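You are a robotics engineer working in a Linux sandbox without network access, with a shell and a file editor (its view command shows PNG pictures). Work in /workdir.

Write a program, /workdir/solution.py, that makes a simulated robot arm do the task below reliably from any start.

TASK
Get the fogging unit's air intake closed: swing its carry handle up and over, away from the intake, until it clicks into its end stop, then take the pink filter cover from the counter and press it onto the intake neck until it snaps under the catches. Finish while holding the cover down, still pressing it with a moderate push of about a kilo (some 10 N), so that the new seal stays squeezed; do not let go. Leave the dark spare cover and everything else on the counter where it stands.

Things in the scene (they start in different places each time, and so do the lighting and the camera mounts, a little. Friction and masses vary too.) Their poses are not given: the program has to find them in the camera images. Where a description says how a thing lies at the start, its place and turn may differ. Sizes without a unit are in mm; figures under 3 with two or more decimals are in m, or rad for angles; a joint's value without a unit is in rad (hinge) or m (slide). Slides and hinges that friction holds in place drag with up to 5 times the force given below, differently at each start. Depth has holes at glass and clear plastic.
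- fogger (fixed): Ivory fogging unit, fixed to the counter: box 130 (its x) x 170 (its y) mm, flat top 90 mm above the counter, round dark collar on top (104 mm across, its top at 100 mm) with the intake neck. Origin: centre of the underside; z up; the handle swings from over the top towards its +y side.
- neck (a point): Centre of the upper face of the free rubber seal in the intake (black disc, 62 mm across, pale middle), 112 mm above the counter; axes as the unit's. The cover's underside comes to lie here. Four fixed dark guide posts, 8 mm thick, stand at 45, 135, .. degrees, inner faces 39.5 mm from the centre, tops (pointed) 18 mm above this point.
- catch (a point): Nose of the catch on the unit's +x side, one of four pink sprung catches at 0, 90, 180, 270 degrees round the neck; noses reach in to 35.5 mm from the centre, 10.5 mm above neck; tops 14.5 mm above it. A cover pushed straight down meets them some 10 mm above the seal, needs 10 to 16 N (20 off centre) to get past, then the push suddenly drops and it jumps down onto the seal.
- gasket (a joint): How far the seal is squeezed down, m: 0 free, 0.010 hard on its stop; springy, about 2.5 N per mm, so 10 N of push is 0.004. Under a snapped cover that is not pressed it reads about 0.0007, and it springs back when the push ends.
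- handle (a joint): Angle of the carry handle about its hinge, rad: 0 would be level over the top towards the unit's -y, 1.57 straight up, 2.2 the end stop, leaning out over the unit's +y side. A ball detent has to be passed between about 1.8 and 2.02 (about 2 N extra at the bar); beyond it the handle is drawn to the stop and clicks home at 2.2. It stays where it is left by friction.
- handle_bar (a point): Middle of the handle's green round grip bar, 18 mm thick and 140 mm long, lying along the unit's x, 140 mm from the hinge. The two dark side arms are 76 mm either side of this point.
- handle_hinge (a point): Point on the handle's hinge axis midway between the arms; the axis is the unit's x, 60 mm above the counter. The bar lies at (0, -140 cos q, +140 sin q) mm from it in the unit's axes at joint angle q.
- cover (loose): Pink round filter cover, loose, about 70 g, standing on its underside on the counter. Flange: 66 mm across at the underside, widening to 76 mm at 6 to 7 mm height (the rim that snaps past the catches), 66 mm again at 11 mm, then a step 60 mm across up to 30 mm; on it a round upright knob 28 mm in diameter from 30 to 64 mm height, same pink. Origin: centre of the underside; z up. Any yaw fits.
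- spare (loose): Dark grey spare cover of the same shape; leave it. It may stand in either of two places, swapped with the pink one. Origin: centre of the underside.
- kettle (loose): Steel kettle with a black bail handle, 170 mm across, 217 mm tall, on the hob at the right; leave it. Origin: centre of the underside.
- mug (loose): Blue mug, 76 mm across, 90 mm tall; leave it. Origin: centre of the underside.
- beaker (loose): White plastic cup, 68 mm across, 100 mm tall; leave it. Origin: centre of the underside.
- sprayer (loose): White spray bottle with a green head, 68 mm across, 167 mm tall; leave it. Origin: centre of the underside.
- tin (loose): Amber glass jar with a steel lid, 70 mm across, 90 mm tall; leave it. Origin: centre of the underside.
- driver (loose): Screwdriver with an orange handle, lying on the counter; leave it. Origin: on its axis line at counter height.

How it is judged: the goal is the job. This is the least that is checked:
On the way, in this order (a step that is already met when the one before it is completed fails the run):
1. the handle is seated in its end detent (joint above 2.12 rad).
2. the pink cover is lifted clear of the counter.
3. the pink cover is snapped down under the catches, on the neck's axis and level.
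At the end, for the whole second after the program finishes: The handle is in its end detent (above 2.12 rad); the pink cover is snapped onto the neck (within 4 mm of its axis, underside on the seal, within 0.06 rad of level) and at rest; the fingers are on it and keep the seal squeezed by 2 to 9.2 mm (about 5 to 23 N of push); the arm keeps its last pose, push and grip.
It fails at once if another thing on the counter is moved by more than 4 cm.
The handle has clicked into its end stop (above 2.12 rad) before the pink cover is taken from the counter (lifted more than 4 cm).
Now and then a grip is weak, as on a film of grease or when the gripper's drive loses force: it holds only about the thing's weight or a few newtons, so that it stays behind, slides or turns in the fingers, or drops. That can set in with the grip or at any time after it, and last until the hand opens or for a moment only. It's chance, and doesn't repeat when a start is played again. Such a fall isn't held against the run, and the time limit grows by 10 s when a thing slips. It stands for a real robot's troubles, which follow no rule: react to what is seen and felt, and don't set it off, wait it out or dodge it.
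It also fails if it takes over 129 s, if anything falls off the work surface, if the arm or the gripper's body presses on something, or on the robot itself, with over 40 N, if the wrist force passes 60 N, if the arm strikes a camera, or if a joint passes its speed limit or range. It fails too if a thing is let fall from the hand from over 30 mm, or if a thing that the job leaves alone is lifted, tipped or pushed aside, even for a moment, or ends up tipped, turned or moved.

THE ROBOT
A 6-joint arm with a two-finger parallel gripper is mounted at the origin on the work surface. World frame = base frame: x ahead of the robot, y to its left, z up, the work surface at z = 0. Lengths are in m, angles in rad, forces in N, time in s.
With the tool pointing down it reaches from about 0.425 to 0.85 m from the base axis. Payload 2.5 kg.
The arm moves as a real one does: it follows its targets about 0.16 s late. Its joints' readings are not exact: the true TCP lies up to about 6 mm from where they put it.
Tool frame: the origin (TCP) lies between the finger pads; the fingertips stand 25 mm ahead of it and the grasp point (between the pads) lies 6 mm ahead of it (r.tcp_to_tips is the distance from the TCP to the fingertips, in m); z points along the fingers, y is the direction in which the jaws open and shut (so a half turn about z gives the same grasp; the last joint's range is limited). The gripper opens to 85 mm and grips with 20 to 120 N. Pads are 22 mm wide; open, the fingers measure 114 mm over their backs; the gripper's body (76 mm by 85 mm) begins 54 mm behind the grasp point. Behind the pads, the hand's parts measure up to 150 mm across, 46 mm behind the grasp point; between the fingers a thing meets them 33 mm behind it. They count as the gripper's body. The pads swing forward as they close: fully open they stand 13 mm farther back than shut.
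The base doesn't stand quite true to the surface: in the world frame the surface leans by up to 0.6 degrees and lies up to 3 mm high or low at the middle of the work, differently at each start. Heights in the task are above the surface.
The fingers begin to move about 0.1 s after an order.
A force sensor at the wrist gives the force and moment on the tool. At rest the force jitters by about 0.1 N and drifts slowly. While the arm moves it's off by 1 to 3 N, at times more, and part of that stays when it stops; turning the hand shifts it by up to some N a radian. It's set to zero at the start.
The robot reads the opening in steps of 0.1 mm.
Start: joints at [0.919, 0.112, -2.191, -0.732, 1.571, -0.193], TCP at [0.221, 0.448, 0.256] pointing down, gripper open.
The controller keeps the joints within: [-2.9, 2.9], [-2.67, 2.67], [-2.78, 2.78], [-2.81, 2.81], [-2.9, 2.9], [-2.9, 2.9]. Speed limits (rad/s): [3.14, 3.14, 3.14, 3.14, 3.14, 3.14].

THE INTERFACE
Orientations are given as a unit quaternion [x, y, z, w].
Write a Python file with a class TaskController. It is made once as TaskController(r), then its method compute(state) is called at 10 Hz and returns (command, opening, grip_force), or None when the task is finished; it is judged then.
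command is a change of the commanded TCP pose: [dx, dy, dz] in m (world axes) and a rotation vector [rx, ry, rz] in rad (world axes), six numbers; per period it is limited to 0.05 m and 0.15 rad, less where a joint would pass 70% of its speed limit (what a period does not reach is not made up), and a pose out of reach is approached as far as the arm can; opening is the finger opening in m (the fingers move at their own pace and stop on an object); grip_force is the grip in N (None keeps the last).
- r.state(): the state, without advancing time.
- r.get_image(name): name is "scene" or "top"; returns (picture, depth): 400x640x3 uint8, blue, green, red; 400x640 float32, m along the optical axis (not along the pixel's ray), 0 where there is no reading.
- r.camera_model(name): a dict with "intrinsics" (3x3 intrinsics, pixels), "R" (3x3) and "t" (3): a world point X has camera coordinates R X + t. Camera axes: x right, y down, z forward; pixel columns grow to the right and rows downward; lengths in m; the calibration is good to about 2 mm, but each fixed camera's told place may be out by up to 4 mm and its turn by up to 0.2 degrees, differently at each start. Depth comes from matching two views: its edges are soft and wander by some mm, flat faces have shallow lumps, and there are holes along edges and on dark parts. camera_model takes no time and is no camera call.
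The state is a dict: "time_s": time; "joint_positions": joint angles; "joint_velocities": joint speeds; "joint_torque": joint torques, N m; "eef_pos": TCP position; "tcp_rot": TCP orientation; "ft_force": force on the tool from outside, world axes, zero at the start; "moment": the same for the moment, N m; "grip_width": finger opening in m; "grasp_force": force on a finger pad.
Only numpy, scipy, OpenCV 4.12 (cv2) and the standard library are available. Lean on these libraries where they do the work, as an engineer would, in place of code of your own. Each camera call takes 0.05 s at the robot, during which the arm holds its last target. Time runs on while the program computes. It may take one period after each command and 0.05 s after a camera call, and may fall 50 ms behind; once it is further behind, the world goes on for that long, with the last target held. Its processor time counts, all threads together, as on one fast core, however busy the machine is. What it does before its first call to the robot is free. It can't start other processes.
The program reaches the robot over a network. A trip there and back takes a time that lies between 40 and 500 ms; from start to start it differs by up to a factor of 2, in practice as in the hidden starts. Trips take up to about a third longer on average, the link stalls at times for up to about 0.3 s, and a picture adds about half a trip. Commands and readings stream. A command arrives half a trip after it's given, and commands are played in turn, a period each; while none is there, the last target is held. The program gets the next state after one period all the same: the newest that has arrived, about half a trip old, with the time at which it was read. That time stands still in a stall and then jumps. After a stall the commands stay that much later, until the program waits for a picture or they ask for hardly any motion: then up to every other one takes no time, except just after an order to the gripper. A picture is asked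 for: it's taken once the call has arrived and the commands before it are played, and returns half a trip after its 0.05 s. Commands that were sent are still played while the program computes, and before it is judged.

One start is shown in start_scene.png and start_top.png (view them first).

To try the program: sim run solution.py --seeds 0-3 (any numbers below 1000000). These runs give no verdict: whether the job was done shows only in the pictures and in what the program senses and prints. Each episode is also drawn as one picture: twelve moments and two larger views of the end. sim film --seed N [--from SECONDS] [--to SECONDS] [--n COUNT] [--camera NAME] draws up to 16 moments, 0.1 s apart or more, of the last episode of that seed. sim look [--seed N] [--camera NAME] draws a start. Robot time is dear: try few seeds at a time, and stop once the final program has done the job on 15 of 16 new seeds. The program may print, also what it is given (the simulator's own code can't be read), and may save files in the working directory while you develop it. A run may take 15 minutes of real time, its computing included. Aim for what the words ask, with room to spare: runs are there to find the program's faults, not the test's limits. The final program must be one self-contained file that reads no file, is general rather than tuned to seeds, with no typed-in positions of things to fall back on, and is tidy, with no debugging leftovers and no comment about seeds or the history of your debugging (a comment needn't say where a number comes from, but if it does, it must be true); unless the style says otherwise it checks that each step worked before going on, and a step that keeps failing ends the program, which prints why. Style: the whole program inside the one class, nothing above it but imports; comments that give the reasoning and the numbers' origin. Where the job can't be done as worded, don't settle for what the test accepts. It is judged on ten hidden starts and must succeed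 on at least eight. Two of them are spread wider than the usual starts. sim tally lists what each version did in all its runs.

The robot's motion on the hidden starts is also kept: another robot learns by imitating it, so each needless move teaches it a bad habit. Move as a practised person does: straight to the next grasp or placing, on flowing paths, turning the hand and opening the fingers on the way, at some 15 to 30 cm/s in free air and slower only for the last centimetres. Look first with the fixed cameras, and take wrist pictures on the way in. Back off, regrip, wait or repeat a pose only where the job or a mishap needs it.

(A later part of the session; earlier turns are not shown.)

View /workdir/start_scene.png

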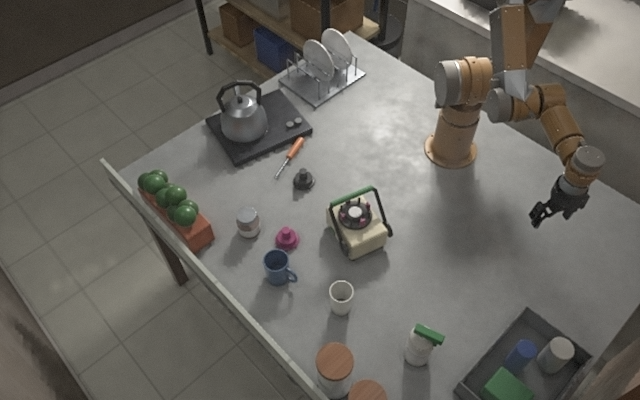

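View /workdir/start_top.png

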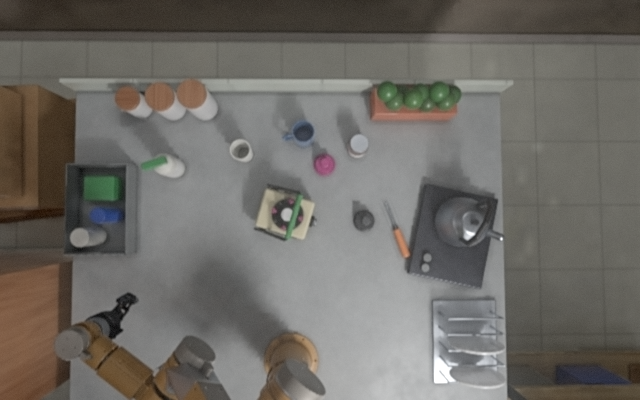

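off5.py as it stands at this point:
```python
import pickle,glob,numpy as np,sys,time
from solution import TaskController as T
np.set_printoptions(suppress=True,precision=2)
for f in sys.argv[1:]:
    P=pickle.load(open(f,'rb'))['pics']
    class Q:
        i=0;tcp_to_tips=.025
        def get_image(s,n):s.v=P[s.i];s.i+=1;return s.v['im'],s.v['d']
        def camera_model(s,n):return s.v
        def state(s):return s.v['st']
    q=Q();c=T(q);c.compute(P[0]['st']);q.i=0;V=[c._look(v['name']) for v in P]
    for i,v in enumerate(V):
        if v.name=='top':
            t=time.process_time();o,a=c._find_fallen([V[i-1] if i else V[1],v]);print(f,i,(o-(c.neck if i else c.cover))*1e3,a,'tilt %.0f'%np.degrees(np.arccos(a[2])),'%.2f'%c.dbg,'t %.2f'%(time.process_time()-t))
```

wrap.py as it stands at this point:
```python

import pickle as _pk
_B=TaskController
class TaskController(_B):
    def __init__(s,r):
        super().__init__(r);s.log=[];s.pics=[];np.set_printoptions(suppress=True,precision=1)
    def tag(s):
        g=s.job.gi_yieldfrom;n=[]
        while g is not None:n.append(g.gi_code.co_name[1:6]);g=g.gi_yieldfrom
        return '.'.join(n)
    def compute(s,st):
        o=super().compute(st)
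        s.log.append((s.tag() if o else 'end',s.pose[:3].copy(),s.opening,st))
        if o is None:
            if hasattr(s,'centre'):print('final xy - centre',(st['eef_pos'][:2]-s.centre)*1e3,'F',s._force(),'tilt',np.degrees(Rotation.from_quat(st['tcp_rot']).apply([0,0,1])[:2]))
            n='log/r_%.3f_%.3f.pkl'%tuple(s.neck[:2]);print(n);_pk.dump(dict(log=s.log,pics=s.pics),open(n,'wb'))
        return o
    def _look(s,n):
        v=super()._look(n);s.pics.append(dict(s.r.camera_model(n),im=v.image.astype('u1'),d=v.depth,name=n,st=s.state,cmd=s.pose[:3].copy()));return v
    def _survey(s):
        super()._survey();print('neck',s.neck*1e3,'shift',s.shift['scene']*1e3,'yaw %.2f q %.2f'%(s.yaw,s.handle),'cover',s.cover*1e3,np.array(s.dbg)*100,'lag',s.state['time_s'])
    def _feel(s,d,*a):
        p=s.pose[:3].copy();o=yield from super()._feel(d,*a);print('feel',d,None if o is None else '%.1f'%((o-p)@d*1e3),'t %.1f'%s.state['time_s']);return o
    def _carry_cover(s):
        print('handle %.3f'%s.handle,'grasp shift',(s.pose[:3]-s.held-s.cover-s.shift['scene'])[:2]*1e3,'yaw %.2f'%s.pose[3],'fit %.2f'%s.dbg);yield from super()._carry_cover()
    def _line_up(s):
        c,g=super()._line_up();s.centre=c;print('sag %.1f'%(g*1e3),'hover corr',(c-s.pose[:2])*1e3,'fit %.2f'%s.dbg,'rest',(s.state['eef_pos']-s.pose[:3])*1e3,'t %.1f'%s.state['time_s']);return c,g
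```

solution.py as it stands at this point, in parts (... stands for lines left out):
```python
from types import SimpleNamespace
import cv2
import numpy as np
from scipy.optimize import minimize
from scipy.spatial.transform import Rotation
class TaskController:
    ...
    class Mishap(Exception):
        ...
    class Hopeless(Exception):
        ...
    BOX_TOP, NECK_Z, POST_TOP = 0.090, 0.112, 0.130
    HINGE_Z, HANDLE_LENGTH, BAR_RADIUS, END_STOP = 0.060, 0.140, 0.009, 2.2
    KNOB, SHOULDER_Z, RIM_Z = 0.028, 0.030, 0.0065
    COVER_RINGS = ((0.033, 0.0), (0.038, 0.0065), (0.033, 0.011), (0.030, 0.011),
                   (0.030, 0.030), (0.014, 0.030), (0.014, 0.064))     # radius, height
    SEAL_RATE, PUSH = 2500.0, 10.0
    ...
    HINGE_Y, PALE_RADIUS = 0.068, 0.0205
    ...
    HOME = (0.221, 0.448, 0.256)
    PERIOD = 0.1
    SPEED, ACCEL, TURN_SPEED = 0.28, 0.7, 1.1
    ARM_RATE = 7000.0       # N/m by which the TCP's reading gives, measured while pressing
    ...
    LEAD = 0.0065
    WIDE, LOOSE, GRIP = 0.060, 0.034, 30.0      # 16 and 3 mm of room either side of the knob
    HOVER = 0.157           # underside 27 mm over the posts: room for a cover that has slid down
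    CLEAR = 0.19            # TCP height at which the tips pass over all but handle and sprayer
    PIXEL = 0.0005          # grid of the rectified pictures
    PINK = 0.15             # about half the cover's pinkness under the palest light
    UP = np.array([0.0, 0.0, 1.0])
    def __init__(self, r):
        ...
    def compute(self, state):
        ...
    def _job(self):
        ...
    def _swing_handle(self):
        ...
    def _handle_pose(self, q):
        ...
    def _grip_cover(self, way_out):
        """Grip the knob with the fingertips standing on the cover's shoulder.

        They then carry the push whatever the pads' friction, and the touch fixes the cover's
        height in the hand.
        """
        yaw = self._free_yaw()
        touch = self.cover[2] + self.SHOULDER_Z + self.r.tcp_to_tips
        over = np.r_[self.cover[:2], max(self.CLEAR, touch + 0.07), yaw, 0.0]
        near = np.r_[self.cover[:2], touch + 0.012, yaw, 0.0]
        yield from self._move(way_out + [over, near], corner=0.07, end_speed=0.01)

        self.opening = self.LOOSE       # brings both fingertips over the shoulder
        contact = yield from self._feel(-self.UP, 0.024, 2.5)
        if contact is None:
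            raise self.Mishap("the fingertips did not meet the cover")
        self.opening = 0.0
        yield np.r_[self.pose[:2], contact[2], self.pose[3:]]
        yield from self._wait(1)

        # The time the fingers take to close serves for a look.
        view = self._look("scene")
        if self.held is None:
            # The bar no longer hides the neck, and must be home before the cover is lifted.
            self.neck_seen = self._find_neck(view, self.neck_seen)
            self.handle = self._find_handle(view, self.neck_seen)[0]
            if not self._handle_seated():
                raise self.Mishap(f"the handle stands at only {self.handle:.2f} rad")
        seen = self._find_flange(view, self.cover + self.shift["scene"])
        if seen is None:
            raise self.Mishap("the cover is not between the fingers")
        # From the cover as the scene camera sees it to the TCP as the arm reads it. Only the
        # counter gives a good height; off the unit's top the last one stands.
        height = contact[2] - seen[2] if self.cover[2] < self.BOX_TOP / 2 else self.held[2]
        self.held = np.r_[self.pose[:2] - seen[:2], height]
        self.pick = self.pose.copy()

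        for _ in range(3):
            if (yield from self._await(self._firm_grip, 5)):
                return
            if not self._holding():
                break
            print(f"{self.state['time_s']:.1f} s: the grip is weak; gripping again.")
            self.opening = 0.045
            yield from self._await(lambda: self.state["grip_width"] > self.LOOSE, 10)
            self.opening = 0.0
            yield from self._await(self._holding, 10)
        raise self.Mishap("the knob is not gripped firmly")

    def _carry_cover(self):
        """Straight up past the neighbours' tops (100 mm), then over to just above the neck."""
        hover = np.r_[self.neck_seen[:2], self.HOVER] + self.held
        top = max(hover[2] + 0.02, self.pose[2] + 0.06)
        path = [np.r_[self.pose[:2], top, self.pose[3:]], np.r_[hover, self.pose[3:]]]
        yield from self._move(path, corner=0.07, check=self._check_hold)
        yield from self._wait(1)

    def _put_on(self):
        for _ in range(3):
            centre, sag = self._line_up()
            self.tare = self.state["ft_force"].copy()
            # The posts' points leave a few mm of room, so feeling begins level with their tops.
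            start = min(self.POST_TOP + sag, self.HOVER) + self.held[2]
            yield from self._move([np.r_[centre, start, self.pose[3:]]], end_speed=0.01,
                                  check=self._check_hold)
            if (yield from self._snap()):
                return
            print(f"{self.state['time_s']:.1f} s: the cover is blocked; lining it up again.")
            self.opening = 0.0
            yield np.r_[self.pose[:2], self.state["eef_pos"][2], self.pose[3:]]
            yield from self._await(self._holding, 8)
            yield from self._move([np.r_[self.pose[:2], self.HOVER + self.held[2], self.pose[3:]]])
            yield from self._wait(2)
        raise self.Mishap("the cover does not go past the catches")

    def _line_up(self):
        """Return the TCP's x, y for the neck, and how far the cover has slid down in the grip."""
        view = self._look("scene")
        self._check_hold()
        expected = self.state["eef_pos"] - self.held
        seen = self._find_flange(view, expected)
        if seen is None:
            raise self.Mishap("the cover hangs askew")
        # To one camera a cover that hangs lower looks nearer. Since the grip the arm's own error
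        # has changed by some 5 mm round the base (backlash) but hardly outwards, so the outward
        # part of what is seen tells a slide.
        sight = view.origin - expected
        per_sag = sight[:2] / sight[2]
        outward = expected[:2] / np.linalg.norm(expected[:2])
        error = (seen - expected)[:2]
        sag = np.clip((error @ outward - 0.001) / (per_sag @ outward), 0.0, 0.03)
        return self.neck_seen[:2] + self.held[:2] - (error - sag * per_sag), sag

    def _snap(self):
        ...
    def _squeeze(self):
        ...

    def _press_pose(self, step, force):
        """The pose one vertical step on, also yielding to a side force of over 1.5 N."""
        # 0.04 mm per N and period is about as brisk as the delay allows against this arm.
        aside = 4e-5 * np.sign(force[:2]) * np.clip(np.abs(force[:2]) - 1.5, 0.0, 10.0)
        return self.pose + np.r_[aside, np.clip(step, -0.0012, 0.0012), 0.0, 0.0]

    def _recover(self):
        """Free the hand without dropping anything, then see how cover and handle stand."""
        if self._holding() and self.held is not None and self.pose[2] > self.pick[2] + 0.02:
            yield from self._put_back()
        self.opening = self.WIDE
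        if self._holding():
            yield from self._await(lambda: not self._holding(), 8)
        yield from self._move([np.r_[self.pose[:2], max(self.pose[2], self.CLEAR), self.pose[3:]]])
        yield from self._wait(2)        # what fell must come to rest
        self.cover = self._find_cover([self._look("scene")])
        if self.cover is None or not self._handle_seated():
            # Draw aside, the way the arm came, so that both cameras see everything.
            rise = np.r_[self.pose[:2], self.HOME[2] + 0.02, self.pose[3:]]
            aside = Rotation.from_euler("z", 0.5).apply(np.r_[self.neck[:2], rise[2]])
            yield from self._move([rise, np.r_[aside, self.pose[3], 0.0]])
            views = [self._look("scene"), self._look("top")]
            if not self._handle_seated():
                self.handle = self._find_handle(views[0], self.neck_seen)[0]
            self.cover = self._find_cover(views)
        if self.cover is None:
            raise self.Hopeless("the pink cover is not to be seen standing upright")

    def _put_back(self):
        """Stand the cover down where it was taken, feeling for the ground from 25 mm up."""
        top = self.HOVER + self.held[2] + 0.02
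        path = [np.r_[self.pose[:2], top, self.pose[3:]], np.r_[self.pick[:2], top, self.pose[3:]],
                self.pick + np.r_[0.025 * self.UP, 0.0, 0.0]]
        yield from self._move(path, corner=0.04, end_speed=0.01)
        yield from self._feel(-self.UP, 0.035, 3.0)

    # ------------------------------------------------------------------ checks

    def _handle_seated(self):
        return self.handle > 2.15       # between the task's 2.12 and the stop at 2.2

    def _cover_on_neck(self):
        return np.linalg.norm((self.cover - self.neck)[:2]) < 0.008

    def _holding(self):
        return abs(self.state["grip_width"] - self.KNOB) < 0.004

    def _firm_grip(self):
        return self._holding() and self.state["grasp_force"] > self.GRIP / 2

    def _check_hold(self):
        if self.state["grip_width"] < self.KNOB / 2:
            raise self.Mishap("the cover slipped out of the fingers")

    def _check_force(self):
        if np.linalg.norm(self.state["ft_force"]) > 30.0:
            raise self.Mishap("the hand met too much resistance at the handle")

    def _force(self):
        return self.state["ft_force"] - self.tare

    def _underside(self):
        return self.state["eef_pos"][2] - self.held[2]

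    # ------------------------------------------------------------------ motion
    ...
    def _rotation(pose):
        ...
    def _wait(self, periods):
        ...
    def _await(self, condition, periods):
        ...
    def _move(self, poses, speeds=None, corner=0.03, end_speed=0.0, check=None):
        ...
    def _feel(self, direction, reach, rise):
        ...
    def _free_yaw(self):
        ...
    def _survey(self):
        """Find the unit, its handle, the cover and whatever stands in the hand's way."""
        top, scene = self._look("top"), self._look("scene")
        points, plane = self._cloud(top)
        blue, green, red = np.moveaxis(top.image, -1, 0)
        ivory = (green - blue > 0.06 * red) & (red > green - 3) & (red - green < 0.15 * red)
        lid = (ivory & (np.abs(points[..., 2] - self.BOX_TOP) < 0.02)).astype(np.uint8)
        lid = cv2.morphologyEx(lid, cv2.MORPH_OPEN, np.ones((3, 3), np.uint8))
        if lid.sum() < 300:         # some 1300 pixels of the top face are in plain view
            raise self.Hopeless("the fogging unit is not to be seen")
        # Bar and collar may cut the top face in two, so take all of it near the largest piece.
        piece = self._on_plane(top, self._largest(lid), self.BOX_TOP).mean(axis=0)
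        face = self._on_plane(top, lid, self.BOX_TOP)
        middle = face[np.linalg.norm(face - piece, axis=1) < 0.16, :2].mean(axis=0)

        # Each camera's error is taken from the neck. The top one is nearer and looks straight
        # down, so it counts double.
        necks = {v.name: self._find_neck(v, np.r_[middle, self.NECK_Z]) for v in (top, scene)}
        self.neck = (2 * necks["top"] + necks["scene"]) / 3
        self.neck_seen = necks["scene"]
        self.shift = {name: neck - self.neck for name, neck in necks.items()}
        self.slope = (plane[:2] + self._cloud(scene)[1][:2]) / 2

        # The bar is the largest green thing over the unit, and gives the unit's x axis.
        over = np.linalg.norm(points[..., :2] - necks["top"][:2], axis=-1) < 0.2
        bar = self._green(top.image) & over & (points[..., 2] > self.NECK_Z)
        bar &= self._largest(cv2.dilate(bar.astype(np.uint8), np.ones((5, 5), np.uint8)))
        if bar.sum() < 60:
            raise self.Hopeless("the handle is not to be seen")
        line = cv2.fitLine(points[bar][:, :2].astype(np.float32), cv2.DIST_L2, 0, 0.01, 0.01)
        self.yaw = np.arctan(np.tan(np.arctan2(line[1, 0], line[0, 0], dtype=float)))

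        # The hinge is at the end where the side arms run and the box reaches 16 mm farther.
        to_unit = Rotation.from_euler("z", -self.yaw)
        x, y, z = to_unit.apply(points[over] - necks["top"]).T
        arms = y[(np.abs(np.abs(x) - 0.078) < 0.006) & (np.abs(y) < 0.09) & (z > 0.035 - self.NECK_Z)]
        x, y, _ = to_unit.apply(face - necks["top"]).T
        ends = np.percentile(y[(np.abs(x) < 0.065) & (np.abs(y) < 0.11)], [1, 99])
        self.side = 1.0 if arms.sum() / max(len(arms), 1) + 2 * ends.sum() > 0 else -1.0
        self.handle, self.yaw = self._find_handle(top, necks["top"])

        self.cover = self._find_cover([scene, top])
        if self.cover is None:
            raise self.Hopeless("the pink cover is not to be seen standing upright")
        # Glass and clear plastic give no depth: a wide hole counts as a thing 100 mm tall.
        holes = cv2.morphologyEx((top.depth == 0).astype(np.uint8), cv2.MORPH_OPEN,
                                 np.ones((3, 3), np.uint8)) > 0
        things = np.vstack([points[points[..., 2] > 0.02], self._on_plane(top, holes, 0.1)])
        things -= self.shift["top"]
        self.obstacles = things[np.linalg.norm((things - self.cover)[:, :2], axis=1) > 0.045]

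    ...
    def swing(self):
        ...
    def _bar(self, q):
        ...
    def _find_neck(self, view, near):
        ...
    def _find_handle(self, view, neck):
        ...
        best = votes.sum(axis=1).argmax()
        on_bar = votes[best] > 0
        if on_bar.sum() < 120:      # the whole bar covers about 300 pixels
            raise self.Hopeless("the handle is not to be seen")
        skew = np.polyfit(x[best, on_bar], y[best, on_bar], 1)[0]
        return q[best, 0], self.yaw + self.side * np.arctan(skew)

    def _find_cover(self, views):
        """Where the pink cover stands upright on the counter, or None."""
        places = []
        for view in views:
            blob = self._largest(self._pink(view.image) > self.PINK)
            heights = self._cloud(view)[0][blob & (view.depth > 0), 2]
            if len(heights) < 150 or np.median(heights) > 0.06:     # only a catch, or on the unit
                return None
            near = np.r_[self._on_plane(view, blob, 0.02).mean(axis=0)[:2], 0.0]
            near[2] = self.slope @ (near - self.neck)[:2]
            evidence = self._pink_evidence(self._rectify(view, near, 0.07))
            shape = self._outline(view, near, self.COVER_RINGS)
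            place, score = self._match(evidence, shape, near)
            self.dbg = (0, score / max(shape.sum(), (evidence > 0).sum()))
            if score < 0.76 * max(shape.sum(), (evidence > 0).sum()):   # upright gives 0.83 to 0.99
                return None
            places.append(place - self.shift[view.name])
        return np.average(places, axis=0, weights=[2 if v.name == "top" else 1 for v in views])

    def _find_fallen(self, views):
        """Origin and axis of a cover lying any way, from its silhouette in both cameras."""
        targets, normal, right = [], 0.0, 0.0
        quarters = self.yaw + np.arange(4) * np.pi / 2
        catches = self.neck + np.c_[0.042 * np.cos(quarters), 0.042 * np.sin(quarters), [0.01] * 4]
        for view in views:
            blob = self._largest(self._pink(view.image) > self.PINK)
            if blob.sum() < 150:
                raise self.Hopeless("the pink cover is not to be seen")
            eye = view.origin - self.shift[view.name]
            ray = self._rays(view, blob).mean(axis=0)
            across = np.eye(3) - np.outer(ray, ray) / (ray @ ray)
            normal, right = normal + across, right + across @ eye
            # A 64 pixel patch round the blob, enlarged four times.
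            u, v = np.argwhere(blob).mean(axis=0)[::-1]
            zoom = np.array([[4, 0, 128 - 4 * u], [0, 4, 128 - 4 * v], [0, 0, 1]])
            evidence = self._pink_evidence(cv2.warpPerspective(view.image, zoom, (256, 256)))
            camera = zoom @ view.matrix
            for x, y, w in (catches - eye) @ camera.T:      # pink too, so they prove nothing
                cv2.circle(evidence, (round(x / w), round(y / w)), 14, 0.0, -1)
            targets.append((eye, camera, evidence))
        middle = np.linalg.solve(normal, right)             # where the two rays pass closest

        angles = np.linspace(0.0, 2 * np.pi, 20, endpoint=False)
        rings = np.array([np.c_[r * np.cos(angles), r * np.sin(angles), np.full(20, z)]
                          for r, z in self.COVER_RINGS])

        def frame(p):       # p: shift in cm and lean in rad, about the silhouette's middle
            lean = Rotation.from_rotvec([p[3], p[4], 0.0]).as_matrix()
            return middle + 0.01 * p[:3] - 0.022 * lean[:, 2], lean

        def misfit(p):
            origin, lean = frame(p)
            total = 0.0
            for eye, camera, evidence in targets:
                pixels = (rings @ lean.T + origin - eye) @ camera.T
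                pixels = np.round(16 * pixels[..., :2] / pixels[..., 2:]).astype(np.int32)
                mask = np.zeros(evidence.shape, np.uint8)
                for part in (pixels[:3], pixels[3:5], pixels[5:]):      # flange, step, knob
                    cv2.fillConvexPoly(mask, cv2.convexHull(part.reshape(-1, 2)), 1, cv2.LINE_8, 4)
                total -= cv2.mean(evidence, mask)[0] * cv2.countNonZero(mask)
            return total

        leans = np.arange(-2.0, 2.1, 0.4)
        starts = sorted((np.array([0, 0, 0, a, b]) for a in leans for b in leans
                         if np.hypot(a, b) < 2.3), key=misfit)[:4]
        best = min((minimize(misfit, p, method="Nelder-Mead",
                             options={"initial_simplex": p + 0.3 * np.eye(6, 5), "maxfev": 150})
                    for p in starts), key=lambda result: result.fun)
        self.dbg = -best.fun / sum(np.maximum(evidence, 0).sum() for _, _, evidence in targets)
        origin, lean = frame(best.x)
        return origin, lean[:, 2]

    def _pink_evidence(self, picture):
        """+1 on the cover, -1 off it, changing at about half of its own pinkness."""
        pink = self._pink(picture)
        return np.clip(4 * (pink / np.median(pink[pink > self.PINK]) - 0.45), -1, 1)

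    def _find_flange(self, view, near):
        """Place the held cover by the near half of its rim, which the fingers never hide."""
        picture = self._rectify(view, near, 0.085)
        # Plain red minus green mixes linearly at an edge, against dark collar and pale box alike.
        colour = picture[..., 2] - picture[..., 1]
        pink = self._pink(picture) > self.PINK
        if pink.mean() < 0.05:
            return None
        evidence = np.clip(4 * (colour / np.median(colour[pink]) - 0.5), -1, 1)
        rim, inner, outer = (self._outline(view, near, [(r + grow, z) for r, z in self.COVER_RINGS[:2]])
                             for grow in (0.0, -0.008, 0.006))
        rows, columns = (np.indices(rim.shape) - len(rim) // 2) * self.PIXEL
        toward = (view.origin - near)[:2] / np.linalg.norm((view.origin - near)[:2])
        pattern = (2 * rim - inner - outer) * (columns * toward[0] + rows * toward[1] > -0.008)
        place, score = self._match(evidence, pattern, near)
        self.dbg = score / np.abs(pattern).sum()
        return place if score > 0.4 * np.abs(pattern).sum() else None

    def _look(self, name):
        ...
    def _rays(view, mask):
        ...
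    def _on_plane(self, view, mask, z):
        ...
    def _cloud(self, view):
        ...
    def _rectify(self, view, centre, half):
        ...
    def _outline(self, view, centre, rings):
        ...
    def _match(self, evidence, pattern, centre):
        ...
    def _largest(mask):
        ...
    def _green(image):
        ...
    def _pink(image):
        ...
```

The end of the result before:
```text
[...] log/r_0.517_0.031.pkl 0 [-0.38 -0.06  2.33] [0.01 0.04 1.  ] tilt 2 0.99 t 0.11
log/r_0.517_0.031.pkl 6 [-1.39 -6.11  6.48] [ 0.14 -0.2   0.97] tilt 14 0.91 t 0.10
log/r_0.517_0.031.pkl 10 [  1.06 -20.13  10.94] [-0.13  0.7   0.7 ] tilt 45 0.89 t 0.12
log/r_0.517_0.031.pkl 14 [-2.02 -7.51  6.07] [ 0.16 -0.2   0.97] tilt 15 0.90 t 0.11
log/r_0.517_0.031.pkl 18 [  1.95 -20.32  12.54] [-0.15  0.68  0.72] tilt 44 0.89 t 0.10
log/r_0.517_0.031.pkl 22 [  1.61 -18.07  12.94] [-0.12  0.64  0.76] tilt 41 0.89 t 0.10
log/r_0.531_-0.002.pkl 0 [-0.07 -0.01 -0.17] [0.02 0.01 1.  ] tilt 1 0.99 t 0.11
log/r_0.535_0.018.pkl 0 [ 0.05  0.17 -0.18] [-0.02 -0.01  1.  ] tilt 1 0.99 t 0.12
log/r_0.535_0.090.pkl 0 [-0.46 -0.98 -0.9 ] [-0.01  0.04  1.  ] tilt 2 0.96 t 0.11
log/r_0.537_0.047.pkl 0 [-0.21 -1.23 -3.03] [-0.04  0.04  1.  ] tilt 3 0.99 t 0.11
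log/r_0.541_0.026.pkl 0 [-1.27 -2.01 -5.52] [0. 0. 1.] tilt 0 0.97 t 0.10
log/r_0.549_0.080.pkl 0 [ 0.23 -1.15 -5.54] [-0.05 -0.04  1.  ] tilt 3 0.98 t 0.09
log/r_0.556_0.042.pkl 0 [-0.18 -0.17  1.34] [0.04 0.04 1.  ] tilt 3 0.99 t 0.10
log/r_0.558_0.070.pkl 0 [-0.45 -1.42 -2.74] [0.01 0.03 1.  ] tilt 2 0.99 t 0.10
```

```bash
cd /workdir; cp solution.py s_bak.py; for cfg in "14 12" "9 4" "9 12" "7 12"; do set -- $cfg; sed "s/round(y \/ w)), 14,/round(y \/ w)), $1,/; s/key=misfit)\[:4\]/key=misfit)[:$2]/" s_bak.py > solution.py; echo $cfg; OMP_NUM_THREADS=1 python3 off5.py log/r_0.517*; done
```

```text
14 12
log/r_0.517_0.031.pkl 0 [-0.38 -0.06  2.33] [0.01 0.04 1.  ] tilt 2 0.99 t 0.24
log/r_0.517_0.031.pkl 6 [-1.49 -6.06  6.96] [ 0.15 -0.21  0.97] tilt 15 0.91 t 0.24
log/r_0.517_0.031.pkl 10 [-1.66 -6.86  9.58] [ 0.2  -0.2   0.96] tilt 16 0.90 t 0.26
log/r_0.517_0.031.pkl 14 [-1.59 -6.82  7.52] [ 0.17 -0.2   0.96] tilt 15 0.90 t 0.27
log/r_0.517_0.031.pkl 18 [-1.52 -7.45 11.85] [ 0.21 -0.18  0.96] tilt 16 0.90 t 0.26
log/r_0.517_0.031.pkl 22 [-1.86 -7.77 11.41] [ 0.21 -0.16  0.97] tilt 15 0.90 t 0.27
9 4
log/r_0.517_0.031.pkl 0 [-0.38 -0.06  2.33] [0.01 0.04 1.  ] tilt 2 0.99 t 0.11
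log/r_0.517_0.031.pkl 6 [-1.22 -5.91  5.52] [ 0.12 -0.22  0.97] tilt 15 0.89 t 0.11
log/r_0.517_0.031.pkl 10 [  3.7  -18.92  14.15] [-0.15  0.7   0.7 ] tilt 45 0.87 t 0.11
log/r_0.517_0.031.pkl 14 [  2.57 -21.26  11.7 ] [-0.17  0.73  0.66] tilt 49 0.87 t 0.11
log/r_0.517_0.031.pkl 18 [  2.24 -19.17  14.1 ] [-0.1   0.66  0.74] tilt 42 0.88 t 0.10
log/r_0.517_0.031.pkl 22 [  1.53 -18.62  12.98] [-0.11  0.65  0.75] tilt 41 0.87 t 0.11
9 12
log/r_0.517_0.031.pkl 0 [-0.38 -0.06  2.33] [0.01 0.04 1.  ] tilt 2 0.99 t 0.27
log/r_0.517_0.031.pkl 6 [-0.79 -5.34  9.12] [ 0.14 -0.19  0.97] tilt 14 0.89 t 0.28
log/r_0.517_0.031.pkl 10 [-2.49 -6.85  9.36] [ 0.2  -0.19  0.96] tilt 16 0.88 t 0.26
log/r_0.517_0.031.pkl 14 [-1.41 -7.01  8.91] [ 0.18 -0.17  0.97] tilt 14 0.88 t 0.28
log/r_0.517_0.031.pkl 18 [-2.19 -8.21 10.09] [ 0.2  -0.19  0.96] tilt 16 0.88 t 0.28
log/r_0.517_0.031.pkl 22 [-1.82 -7.66 10.33] [ 0.19 -0.18  0.96] tilt 15 0.88 t 0.27
7 12
log/r_0.517_0.031.pkl 0 [-0.38 -0.06  2.33] [0.01 0.04 1.  ] tilt 2 0.99 t 0.24
log/r_0.517_0.031.pkl 6 [-0.73 -5.06  8.31] [ 0.14 -0.21  0.97] tilt 15 0.88 t 0.24
log/r_0.517_0.031.pkl 10 [-1.77 -6.56 10.42] [ 0.2  -0.19  0.96] tilt 16 0.87 t 0.25
log/r_0.517_0.031.pkl 14 [-1.49 -6.55  9.97] [ 0.16 -0.18  0.97] tilt 14 0.87 t 0.24
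log/r_0.517_0.031.pkl 18 [-1.65 -7.44 10.42] [ 0.19 -0.2   0.96] tilt 16 0.87 t 0.25
log/r_0.517_0.031.pkl 22 [-2.44 -7.85  9.85] [ 0.19 -0.18  0.97] tilt 15 0.87 t 0.25
```

```bash
cd /workdir; cp s_bak.py solution.py; cat ed0.py - > ed.py <<'E'
rep("targets, normal, right = [], 0.0, 0.0","targets, surface, normal, right = [], [], 0.0, 0.0")
rep("            eye = view.origin - self.shift[view.name]\n","""            inner = cv2.erode(blob.astype(np.uint8), np.ones((5, 5), np.uint8)) > 0
            surface.append(self._cloud(view)[0][inner & (view.depth > 0)] - self.shift[view.name])
            eye = view.origin - self.shift[view.name]
""")
rep("round(y / w)), 14,","round(y / w)), 11,")
rep("        def frame(p):","""        # Distance in mm from the cover's surface, by height and radius from -30 mm on.
        profile = np.ones((128, 128), np.uint8)
        corners = np.array([(0, 0), *self.COVER_RINGS, (0, self.COVER_RINGS[-1][1])])
        cv2.polylines(profile, [np.round(1000 * corners + 30).astype(np.int32)], False, 0)
        distance = np.minimum(cv2.distanceTransform(profile, cv2.DIST_L2, 5), 15.0)
        surface = np.vstack(surface)

        def frame(p):""")
rep("            total = 0.0\n","""            x, y, z = 1000 * ((surface - origin) @ lean).T
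            row, column = np.clip(np.array([z, np.hypot(x, y)]) + 30.5, 0, 127).astype(int)
            total = LAM * np.sum(distance[row, column] ** 2)
""")
rep("key=misfit)[:4]","key=misfit)[:8]")
open('s_bak2.py','w').write(s)
E
python3 ed.py; for l in 0.05 0.15 0.4; do echo $l; sed "s/LAM/$l/" s_bak2.py > solution.py;  OMP_NUM_THREADS=1 python3 off5.py log/r_0.517* log/r_0.54* log/r_0.55*; done
```

```text
0.05
log/r_0.517_0.031.pkl 0 [0.3  0.5  0.87] [-0.01 -0.    1.  ] tilt 1 0.97 t 0.25
log/r_0.517_0.031.pkl 6 [  2.4  -19.19  11.59] [-0.15  0.72  0.68] tilt 47 0.84 t 0.24
log/r_0.517_0.031.pkl 10 [  1.31 -19.4   10.15] [-0.14  0.68  0.72] tilt 44 0.84 t 0.23
log/r_0.517_0.031.pkl 14 [  2.51 -19.11  11.41] [-0.14  0.69  0.71] tilt 45 0.84 t 0.25
log/r_0.517_0.031.pkl 18 [  1.15 -19.13  12.3 ] [-0.1   0.65  0.75] tilt 41 0.84 t 0.26
log/r_0.517_0.031.pkl 22 [  0.58 -18.4   11.68] [-0.1   0.62  0.78] tilt 39 0.83 t 0.28
log/r_0.541_0.026.pkl 0 [-0.8  -1.29 -0.47] [0.03 0.06 1.  ] tilt 4 0.95 t 0.27
log/r_0.549_0.080.pkl 0 [ 0.22 -0.58 -1.42] [0.01 0.01 1.  ] tilt 1 0.96 t 0.27
log/r_0.556_0.042.pkl 0 [-0.07 -0.18 -0.98] [0.01 0.01 1.  ] tilt 1 0.97 t 0.27
log/r_0.558_0.070.pkl 0 [-0.02 -0.55  0.82] [0.04 0.08 1.  ] tilt 5 0.96 t 0.27
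0.15
log/r_0.517_0.031.pkl 0 [0.35 0.69 0.75] [-0.01 -0.01  1.  ] tilt 1 0.91 t 0.28
log/r_0.517_0.031.pkl 6 [  2.54 -18.92  11.05] [-0.17  0.72  0.67] tilt 48 0.77 t 0.28
log/r_0.517_0.031.pkl 10 [  1.5  -18.88   9.39] [-0.14  0.66  0.74] tilt 42 0.76 t 0.30
log/r_0.517_0.031.pkl 14 [  1.93 -18.92  11.47] [-0.14  0.69  0.71] tilt 45 0.76 t 0.30
log/r_0.517_0.031.pkl 18 [  0.79 -19.17  11.52] [-0.08  0.63  0.77] tilt 40 0.77 t 0.28
log/r_0.517_0.031.pkl 22 [  0.72 -17.86  10.81] [-0.1   0.6   0.79] tilt 38 0.75 t 0.26
log/r_0.541_0.026.pkl 0 [-0.67 -0.66 -0.89] [0.01 0.04 1.  ] tilt 2 0.91 t 0.26
log/r_0.549_0.080.pkl 0 [ 0.09 -1.11 -2.34] [-0.    0.02  1.  ] tilt 1 0.92 t 0.26
log/r_0.556_0.042.pkl 0 [-0.23 -0.34 -2.16] [-0.01  0.03  1.  ] tilt 2 0.93 t 0.26
log/r_0.558_0.070.pkl 0 [ 0.01 -0.07  0.89] [0.04 0.08 1.  ] tilt 5 0.89 t 0.24
0.4
log/r_0.517_0.031.pkl 0 [-12.34  12.98  29.86] [ 0.59 -0.61 -0.53] tilt 122 0.57 t 0.28
log/r_0.517_0.031.pkl 6 [  2.55 -18.76  10.82] [-0.19  0.71  0.68] tilt 47 0.60 t 0.28
log/r_0.517_0.031.pkl 10 [  1.64 -17.08   8.94] [-0.15  0.63  0.76] tilt 41 0.57 t 0.28
log/r_0.517_0.031.pkl 14 [  1.6  -17.63  11.03] [-0.12  0.66  0.74] tilt 42 0.57 t 0.27
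log/r_0.517_0.031.pkl 18 [  0.64 -18.69  10.7 ] [-0.09  0.62  0.78] tilt 38 0.58 t 0.28
log/r_0.517_0.031.pkl 22 [  1.32 -17.51   9.59] [-0.14  0.54  0.83] tilt 34 0.54 t 0.27
log/r_0.541_0.026.pkl 0 [-1.45 -0.43 -0.85] [0.03 0.03 1.  ] tilt 2 0.80 t 0.27
log/r_0.549_0.080.pkl 0 [ 0.31  0.12 -1.7 ] [ 0.05 -0.04  1.  ] tilt 4 0.82 t 0.27
log/r_0.556_0.042.pkl 0 [-0.06  0.16 -2.27] [0.01 0.01 1.  ] tilt 1 0.85 t 0.27
log/r_0.558_0.070.pkl 0 [0.01 0.46 1.23] [0.03 0.09 1.  ] tilt 6 0.73 t 0.26
```

```bash
cd /workdir; sed "s/LAM/0.07/" s_bak2.py > solution.py; cat ed0.py - > ed.py <<'E'
between("    def _find_cover","    def _find_fallen",'''    def _locate_cover(self, scene, top):
        """The cover's origin and axis, however it lies."""
        place = self._find_standing(top)
        return self._find_fallen([scene, top]) if place is None else (place, self.UP)

    def _find_standing(self, view):
        """Where the pink cover stands upright and in plain view on the counter, or None."""
        blob = self._largest(self._pink(view.image) > self.PINK)
        heights = self._cloud(view)[0][blob & (view.depth > 0), 2]
        if len(heights) < 150 or np.median(heights) > 0.05:     # only a catch, or up on the unit
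            return None
        near = np.r_[self._on_plane(view, blob, 0.02).mean(axis=0)[:2], 0.0]
        near[2] = self.slope @ (near - self.neck)[:2]
        evidence = self._pink_evidence(self._rectify(view, near, 0.07))
        shape = self._outline(view, near, self.COVER_RINGS)
        place, score = self._match(evidence, shape, near)
        fit = score / max(shape.sum(), (evidence > 0).sum())    # measured upright: 0.83 to 0.99
        self.dbg = fit
        return place - self.shift[view.name] if fit > 0.8 else None

''')
rep('''from its silhouette in both cameras."""''','''from both cameras' silhouettes and depth.

        The silhouette is the sharper cue, but where the pink catches blend into it two leans
        may fit; depth, with a small weight, decides between them.
        """''')
rep('''        self.dbg = -best.fun / sum(np.maximum(evidence, 0).sum() for _, _, evidence in targets)
''','')
rep('''        self.cover = self._find_cover([scene, top])
        if self.cover is None:
            raise self.Hopeless("the pink cover is not to be seen standing upright")
''','''        self.cover, axis = self._locate_cover(scene, top)
        if axis[2] < np.cos(self.UPRIGHT):
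            raise self.Hopeless("the pink cover does not stand upright")
''')
rep("    PIXEL =","    UPRIGHT = 0.25          # a lean that the fingertips press flat\n    PIXEL =")
between("    def _recover","    # ------------------------------------------------------------------ checks",'''    def _recover(self):
        """Free the hand without dropping anything, and get the cover standing and located."""
        if self._holding() and self.held is not None and self.pose[2] > self.pick[2] + 0.02:
            yield from self._put_back(self.pick)
        for _ in range(3):
            self.opening = self.WIDE
            yield from self._await(lambda: not self._holding(), 8)
            yield from self._move([np.r_[self.pose[:2], max(self.pose[2], self.CLEAR), self.pose[3:]]])
            self.cover = self._find_standing(self._look("scene"))
            if self.cover is not None and self._handle_seated():
                return
            # Draw aside, the way the arm came, so that both cameras see everything.
            rise = np.r_[self.pose[:2], self.HOME[2] + 0.02, self.pose[3:]]
            aside = Rotation.from_euler("z", 0.5).apply(np.r_[self.neck[:2], rise[2]])
            yield from self._move([rise, np.r_[aside, self.pose[3], 0.0]])
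            scene, top = self._look("scene"), self._look("top")
            if not self._handle_seated():
                self.handle = self._find_handle(scene, self.neck_seen)[0]
            self.cover, axis = self._locate_cover(scene, top)
            low = self.cover[2] < self.SHOULDER_Z
            if axis[2] > np.cos(self.UPRIGHT) and (low or self._cover_on_neck()):
                return
            yield from self._stand_up(axis)
        raise self.Hopeless("the fallen cover could not be stood up")

    def _stand_up(self, axis):
        """Take a leaning cover by its knob and set it down where it stood, to tip onto its base."""
        lean = np.arccos(axis[2])
        # Its weight, some 18 mm over a base of radius 33 mm, rights it from up to about 60 degrees.
        if lean > np.radians(60) or self.held is None:
            raise self.Hopeless(f"the cover has fallen over, by {np.degrees(lean):.0f} degrees")
        print(f"{self.state['time_s']:.1f} s: the cover leans by {np.degrees(lean):.0f} degrees; "
              "standing it up.")
        yaw = np.arctan(np.tan(np.arctan2(axis[1], axis[0])))       # jaws across the lean
        knob = self.cover + 0.05 * axis + self.r.tcp_to_tips * self.UP
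        over = np.r_[knob[:2], max(knob[2] + 0.07, self.CLEAR), yaw, 0.0]
        yield from self._move([over, np.r_[knob, yaw, 0.0]], corner=0.05, end_speed=0.01)
        yield from self._feel(-self.UP, 0.004, 2.5)
        self.opening = 0.0
        if (yield from self._await(self._firm_grip, 15)):
            # Tipping carries it some 45 mm away from its knob; the spot's room is shared out.
            forward = np.sign(axis[:2] @ [np.cos(yaw), np.sin(yaw)]) * 0.03 * np.sin(lean)
            shift = forward * np.array([np.cos(self.pick[3]), np.sin(self.pick[3])])
            yield from self._put_back(self.pick + np.r_[shift, 0.0, 0.0, 0.0])

    def _put_back(self, spot):
        """Lower the held cover at a gripping pose on the counter, feeling from 25 mm up."""
        top = self.HOVER + self.held[2] + 0.03
        path = [np.r_[self.pose[:2], top, self.pose[3:]], np.r_[spot[:2], top, spot[3:]],
                spot + np.r_[0.025 * self.UP, 0.0, 0.0]]
        yield from self._move(path, corner=0.04, end_speed=0.01)
        yield from self._feel(-self.UP, 0.035, 3.0)

''')
between('''        seen = self._find_flange(view, self.cover + self.shift["scene"])''',"        for _ in range(3):\n            if (yield from self._await",'''        if not self._cover_on_neck():
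            # Closing shifts the cover. If something hides it, the look at the neck makes up.
            expected = self.cover + self.shift["scene"]
            seen = self._find_flange(view, expected, 0.55)
            # From the cover as the scene camera sees it to the TCP as the arm reads it.
            self.pick = self.pose.copy()
            self.held = self.pick[:3] - (expected if seen is None else seen)

''')
rep("def _find_flange(self, view, near):","def _find_flange(self, view, near, least_fit):")
rep('''which the fingers never hide."""''','''which the fingers never hide.

        The measured fit is about 0.7 on the counter and 0.6 over the neck.
        """''')
rep("score > 0.4 * np.abs","score > least_fit * np.abs")
rep("self._find_flange(view, expected)\n","self._find_flange(view, expected, 0.4)\n")
rep("top = max(hover[2] + 0.02, self.pose[2] + 0.06)","top = hover[2] + 0.02")
rep("return np.linalg.norm((self.cover - self.neck)[:2]) < 0.008","return np.linalg.norm((self.cover - self.neck)[:2]) < 0.01")
rep('''        for _ in range(3):
            centre, sag = self._line_up()
''','''        for attempt in range(3):
            centre, sag = self._line_up(allow_for_slide=attempt != 1)
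''')
rep("def _line_up(self):","def _line_up(self, allow_for_slide):")
rep("(error - sag * per_sag), sag","(error - allow_for_slide * sag * per_sag), sag")
rep("        # part of what is seen tells a slide.\n","        # part of what is seen tells a slide. After a blocked try the other reading gets its turn.\n")
open('solution.py','w').write(s)
E
python3 ed.py; sed -i 's/def _line_up(s):/def _line_up(s,**k):/;s/super()._line_up()/super()._line_up(**k)/' wrap.py
cat > inj.py <<'E'

_C=TaskController
class TaskController(_C):
    n=0
    def compute(s,st):
        o=super().compute(st)
        t=s.tag() if o else ''
        if t.startswith(('carry','put_o')) and s.n<99:
            far=np.linalg.norm((s.pose[:3]-s.neck)[:2]);trig=TRIG[round(s.neck[0]*1e3)]
            if s.n or (far<trig and s.pose[2]>.13) or (trig==0 and t.startswith('put_o')):
                if not s.n:print('inject at',far,s.pose[2],st['time_s'])
                s.n+=1
                if s.n<4:return o[0],.034,o[2]
        return o
    def _find_standing(s,v):
        s.dbg=0;o=super()._find_standing(v);print('find',v.name,o if o is None else o*1e3,s.dbg);return o
    def _find_fallen(s,v):
        o=super()._find_fallen(v);print('fallen',(o[0]-s.neck)*1e3,o[1]*100);return o
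TRIG={517:.02,516:0,549:.19,556:.12,558:.22,532:.08}
E
cat solution.py wrap.py inj.py > devi.py; sim run devi.py --seeds 4-9
```

```text
seed 4: ran (19.97 s, 0.44 s of it while the program computed)
  peaks (forces smoothed over 0.04 s; joint_speed as a share of its limit): {'wrist_N': 26.94, 'joint_speed': 0.22}
  printed:
    find top [ 628.3 -162.7   -0.5] 0.9098331069303264
    neck [531.7  -2.7 112. ] shift [-6.  -4.7  0. ] yaw -0.30 q 0.87 cover [ 628.3 -162.7   -0.5] 90.98331069303264 lag 0.9083
    feel [ 0.2  0.8 -0.6] 10.2 t 8.0
    feel [-0. -0. -1.] 5.2 t 11.8
    handle 2.220 grasp shift [4.5 0. ] yaw -0.30 fit 0.72
    inject at 0.07675723630742891 0.22746882883444366 13.675
    14.9 s: the cover slipped out of the fingers.
    find scene None 0.42361543
    find top None 0.7791812
    fallen [ 126.7 -177.1  -70.1] [ 82.3  23.8 -51.7]
    Giving up: the cover has fallen over, by 121 degrees.
    log/r_0.532_-0.003.pkl
seed 5: stopped at 15.55 s: the force at the wrist passed 60 N (15.55 s, 0.2 s of it while the program computed)
  peaks (forces smoothed over 0.04 s; joint_speed as a share of its limit): {'wrist_N': 60.32, 'joint_speed': 0.26}
  printed:
    find top [ 566.4 -152.4   -1.6] 0.8908911549888586
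    neck [515.7  50.1 112. ] shift [-0.7 -3.   0. ] yaw -0.29 q 1.03 cover [ 566.4 -152.4   -1.6] 89.08911549888586 lag 0.7917
    feel [ 0.2  0.8 -0.6] 11.2 t 7.2
    feel [-0. -0. -1.] 8.7 t 11.5
    handle 2.205 grasp shift [4.5 2. ] yaw -0.29 fit 0.72
    sag 0.0 hover corr [1.5 3. ] fit 0.58 rest [ 0.5 -0.7  0.4] t 14.5
    inject at 0.004251465597684245 0.21212051403179583 14.1333
    15.3 s: the cover is blocked; lining it up again.
seed 6: ran (25.74 s, 0.15 s of it while the program computed)
  peaks (forces smoothed over 0.04 s; joint_speed as a share of its limit): {'wrist_N': 18.09, 'joint_speed': 0.26}
  printed:
    find top [ 561.5 -183.3   -0.4] 0.9047050100194006
    neck [549.2  79.7 112. ] shift [2.3 0.  0. ] yaw -0.18 q 1.03 cover [ 561.5 -183.3   -0.4] 90.47050100194006 lag 0.625
    feel [ 0.1  0.8 -0.6] 8.7 t 7.0
    feel [-0. -0. -1.] 6.2 t 11.2
    handle 2.210 grasp shift [4.  1.5] yaw -0.18 fit 0.70
    inject at 0.1851525716405558 0.23195321619517786 12.8333
    13.7 s: the cover slipped out of the fingers.
    find scene [ 602.9 -117.    -0.6] 0.8599471
    feel [-0. -0. -1.] 6.1 t 17.5
    handle 2.210 grasp shift [2.5 1.5] yaw -0.18 fit 0.70
    sag 0.0 hover corr [ 2.  -0.5] fit 0.64 rest [ 0.6 -0.4  0.5] t 20.6
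    24.2 s: cover snapped on and held down with 9.0 N, 3.5 mm into the seal.
    final xy - centre [1.6 0.1] F [-3.4 -0.2  9. ] tilt [ 0.2 -0.1]
    log/r_0.549_0.080.pkl
seed 7: ran (43.74 s, 0.5 s of it while the program computed)
  peaks (forces smoothed over 0.04 s; joint_speed as a share of its limit): {'wrist_N': 36.57, 'joint_speed': 0.36}
  printed:
    find top [ 566.7 -140.5   -1. ] 0.9122476493362832
    neck [517.2  31.  112. ] shift [-5.7  1.7  0. ] yaw -0.32 q 1.06 cover [ 566.7 -140.5   -1. ] 91.22476493362832 lag 0.8417
    feel [ 0.3  0.8 -0.6] 9.0 t 7.3
    feel [-0. -0. -1.] 6.8 t 11.3
    handle 2.200 grasp shift [3. 2.] yaw -0.45 fit 0.70
    inject at 0.013903151811754017 0.21865605284798806 13.5833
    14.5 s: the cover slipped out of the fingers.
    find scene None 0
    find top None 0
    fallen [  7.1 -17.8  13.2] [-20.9  75.3  62.4]
    17.4 s: the cover leans by 51 degrees; standing it up.
    feel [-0. -0. -1.] None t 20.5
    feel [-0. -0. -1.] 9.1 t 25.6
    find scene [ 599.6 -155.8   -0.9] 0.8974381201909543
    feel [-0. -0. -1.] 6.7 t 30.4
    handle 2.200 grasp shift [3.5 1.5] yaw -0.45 fit 0.67
    31.9 s: the cover slipped out of the fingers.
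    find scene [ 600.  -156.2   -0.9] 0.8980083318110033
    feel [-0. -0. -1.] 6.7 t 35.0
    handle 2.200 grasp shift [3. 2.] yaw -0.45 fit 0.67
    sag 0.0 hover corr [1.5 4. ] fit 0.58 rest [ 0.6 -0.4  0.5] t 38.1
    42.1 s: cover snapped on and held down with 10.4 N, 4.4 mm into the seal.
    final xy - centre [ 1.3 -0. ] F [-3.7 -1.  10.4] tilt [0.2 0.1]
    log/r_0.517_0.031.pkl
seed 8: ran (33.25 s, 0.22 s of it while the program computed)
  peaks (forces smoothed over 0.04 s; joint_speed as a share of its limit): {'wrist_N': 26.76, 'joint_speed': 0.52}
  printed:
    find top [ 491.  -184.3    0.7] 0.9020025236389504
    neck [556.   42.4 112. ] shift [3.3 1.3 0. ] yaw 0.26 q 1.02 cover [ 491.  -184.3    0.7] 90.20025236389503 lag 0.8667
    feel [-0.2  0.8 -0.6] 12.6 t 7.9
    feel [-0. -0. -1.] 9.7 t 12.7
    handle 2.215 grasp shift [ 5.  -0.5] yaw 0.26 fit 0.68
    inject at 0.10497401844643697 0.22295513529238295 14.7333
    16.0 s: the cover slipped out of the fingers.
    find scene None 0
    find top [ 375.1 -172.5    0.9] 0.8992130635867368
    feel [-0. -0. -1.] 10.1 t 24.4
    handle 2.215 grasp shift [ 4.5 -1.5] yaw 0.26 fit 0.66
    sag 0.0 hover corr [4.5 1.5] fit 0.58 rest [-0.7 -0.6 -0.3] t 27.9
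    31.6 s: cover snapped on and held down with 9.2 N, 2.5 mm into the seal.
    final xy - centre [1.  0.3] F [-3.6  0.4  9.2] tilt [ 0.2 -0. ]
    log/r_0.556_0.042.pkl
seed 9: ran (26.61 s, 0.23 s of it while the program computed)
  peaks (forces smoothed over 0.04 s; joint_speed as a share of its limit): {'wrist_N': 15.16, 'joint_speed': 0.23}
  printed:
    find top [ 558.  -305.1    0.8] 0.9048151104604824
    neck [557.9  70.2 112. ] shift [-4.  3.  0.] yaw -0.22 q 0.95 cover [ 558.  -305.1    0.8] 90.48151104604824 lag 0.725
    feel [ 0.2  0.8 -0.6] 4.4 t 6.6
    feel [-0. -0. -1.] 9.2 t 11.7
    handle 2.210 grasp shift [4.5 9. ] yaw -0.22 fit 0.66
    inject at 0.20284086214442332 0.2255546555333273 13.625
    14.6 s: the cover slipped out of the fingers.
    find scene [641.5 -52.9  -0.2] 0.9011461
    feel [-0. -0. -1.] 9.6 t 18.4
    handle 2.210 grasp shift [7. 5.] yaw -0.61 fit 0.69
    sag 0.0 hover corr [ 1.  -1.5] fit 0.64 rest [ 0.7 -0.2  0.7] t 21.3
    25.0 s: cover snapped on and held down with 10.6 N, 2.0 mm into the seal.
    final xy - centre [1.9 1.3] F [-3.   2.1 10.6] tilt [ 0.1 -0.1]
    log/r_0.558_0.070.pkl
seed 4 drawn, picture: /workdir/pics/film_32_4.png
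seed 5 drawn, picture: /workdir/pics/film_32_5.png
seed 6 drawn, picture: /workdir/pics/film_32_6.png
seed 7 drawn, picture: /workdir/pics/film_32_7.png
seed 8 drawn, picture: /workdir/pics/film_32_8.png
seed 9 drawn, picture: /workdir/pics/film_32_9.png
6 run
```

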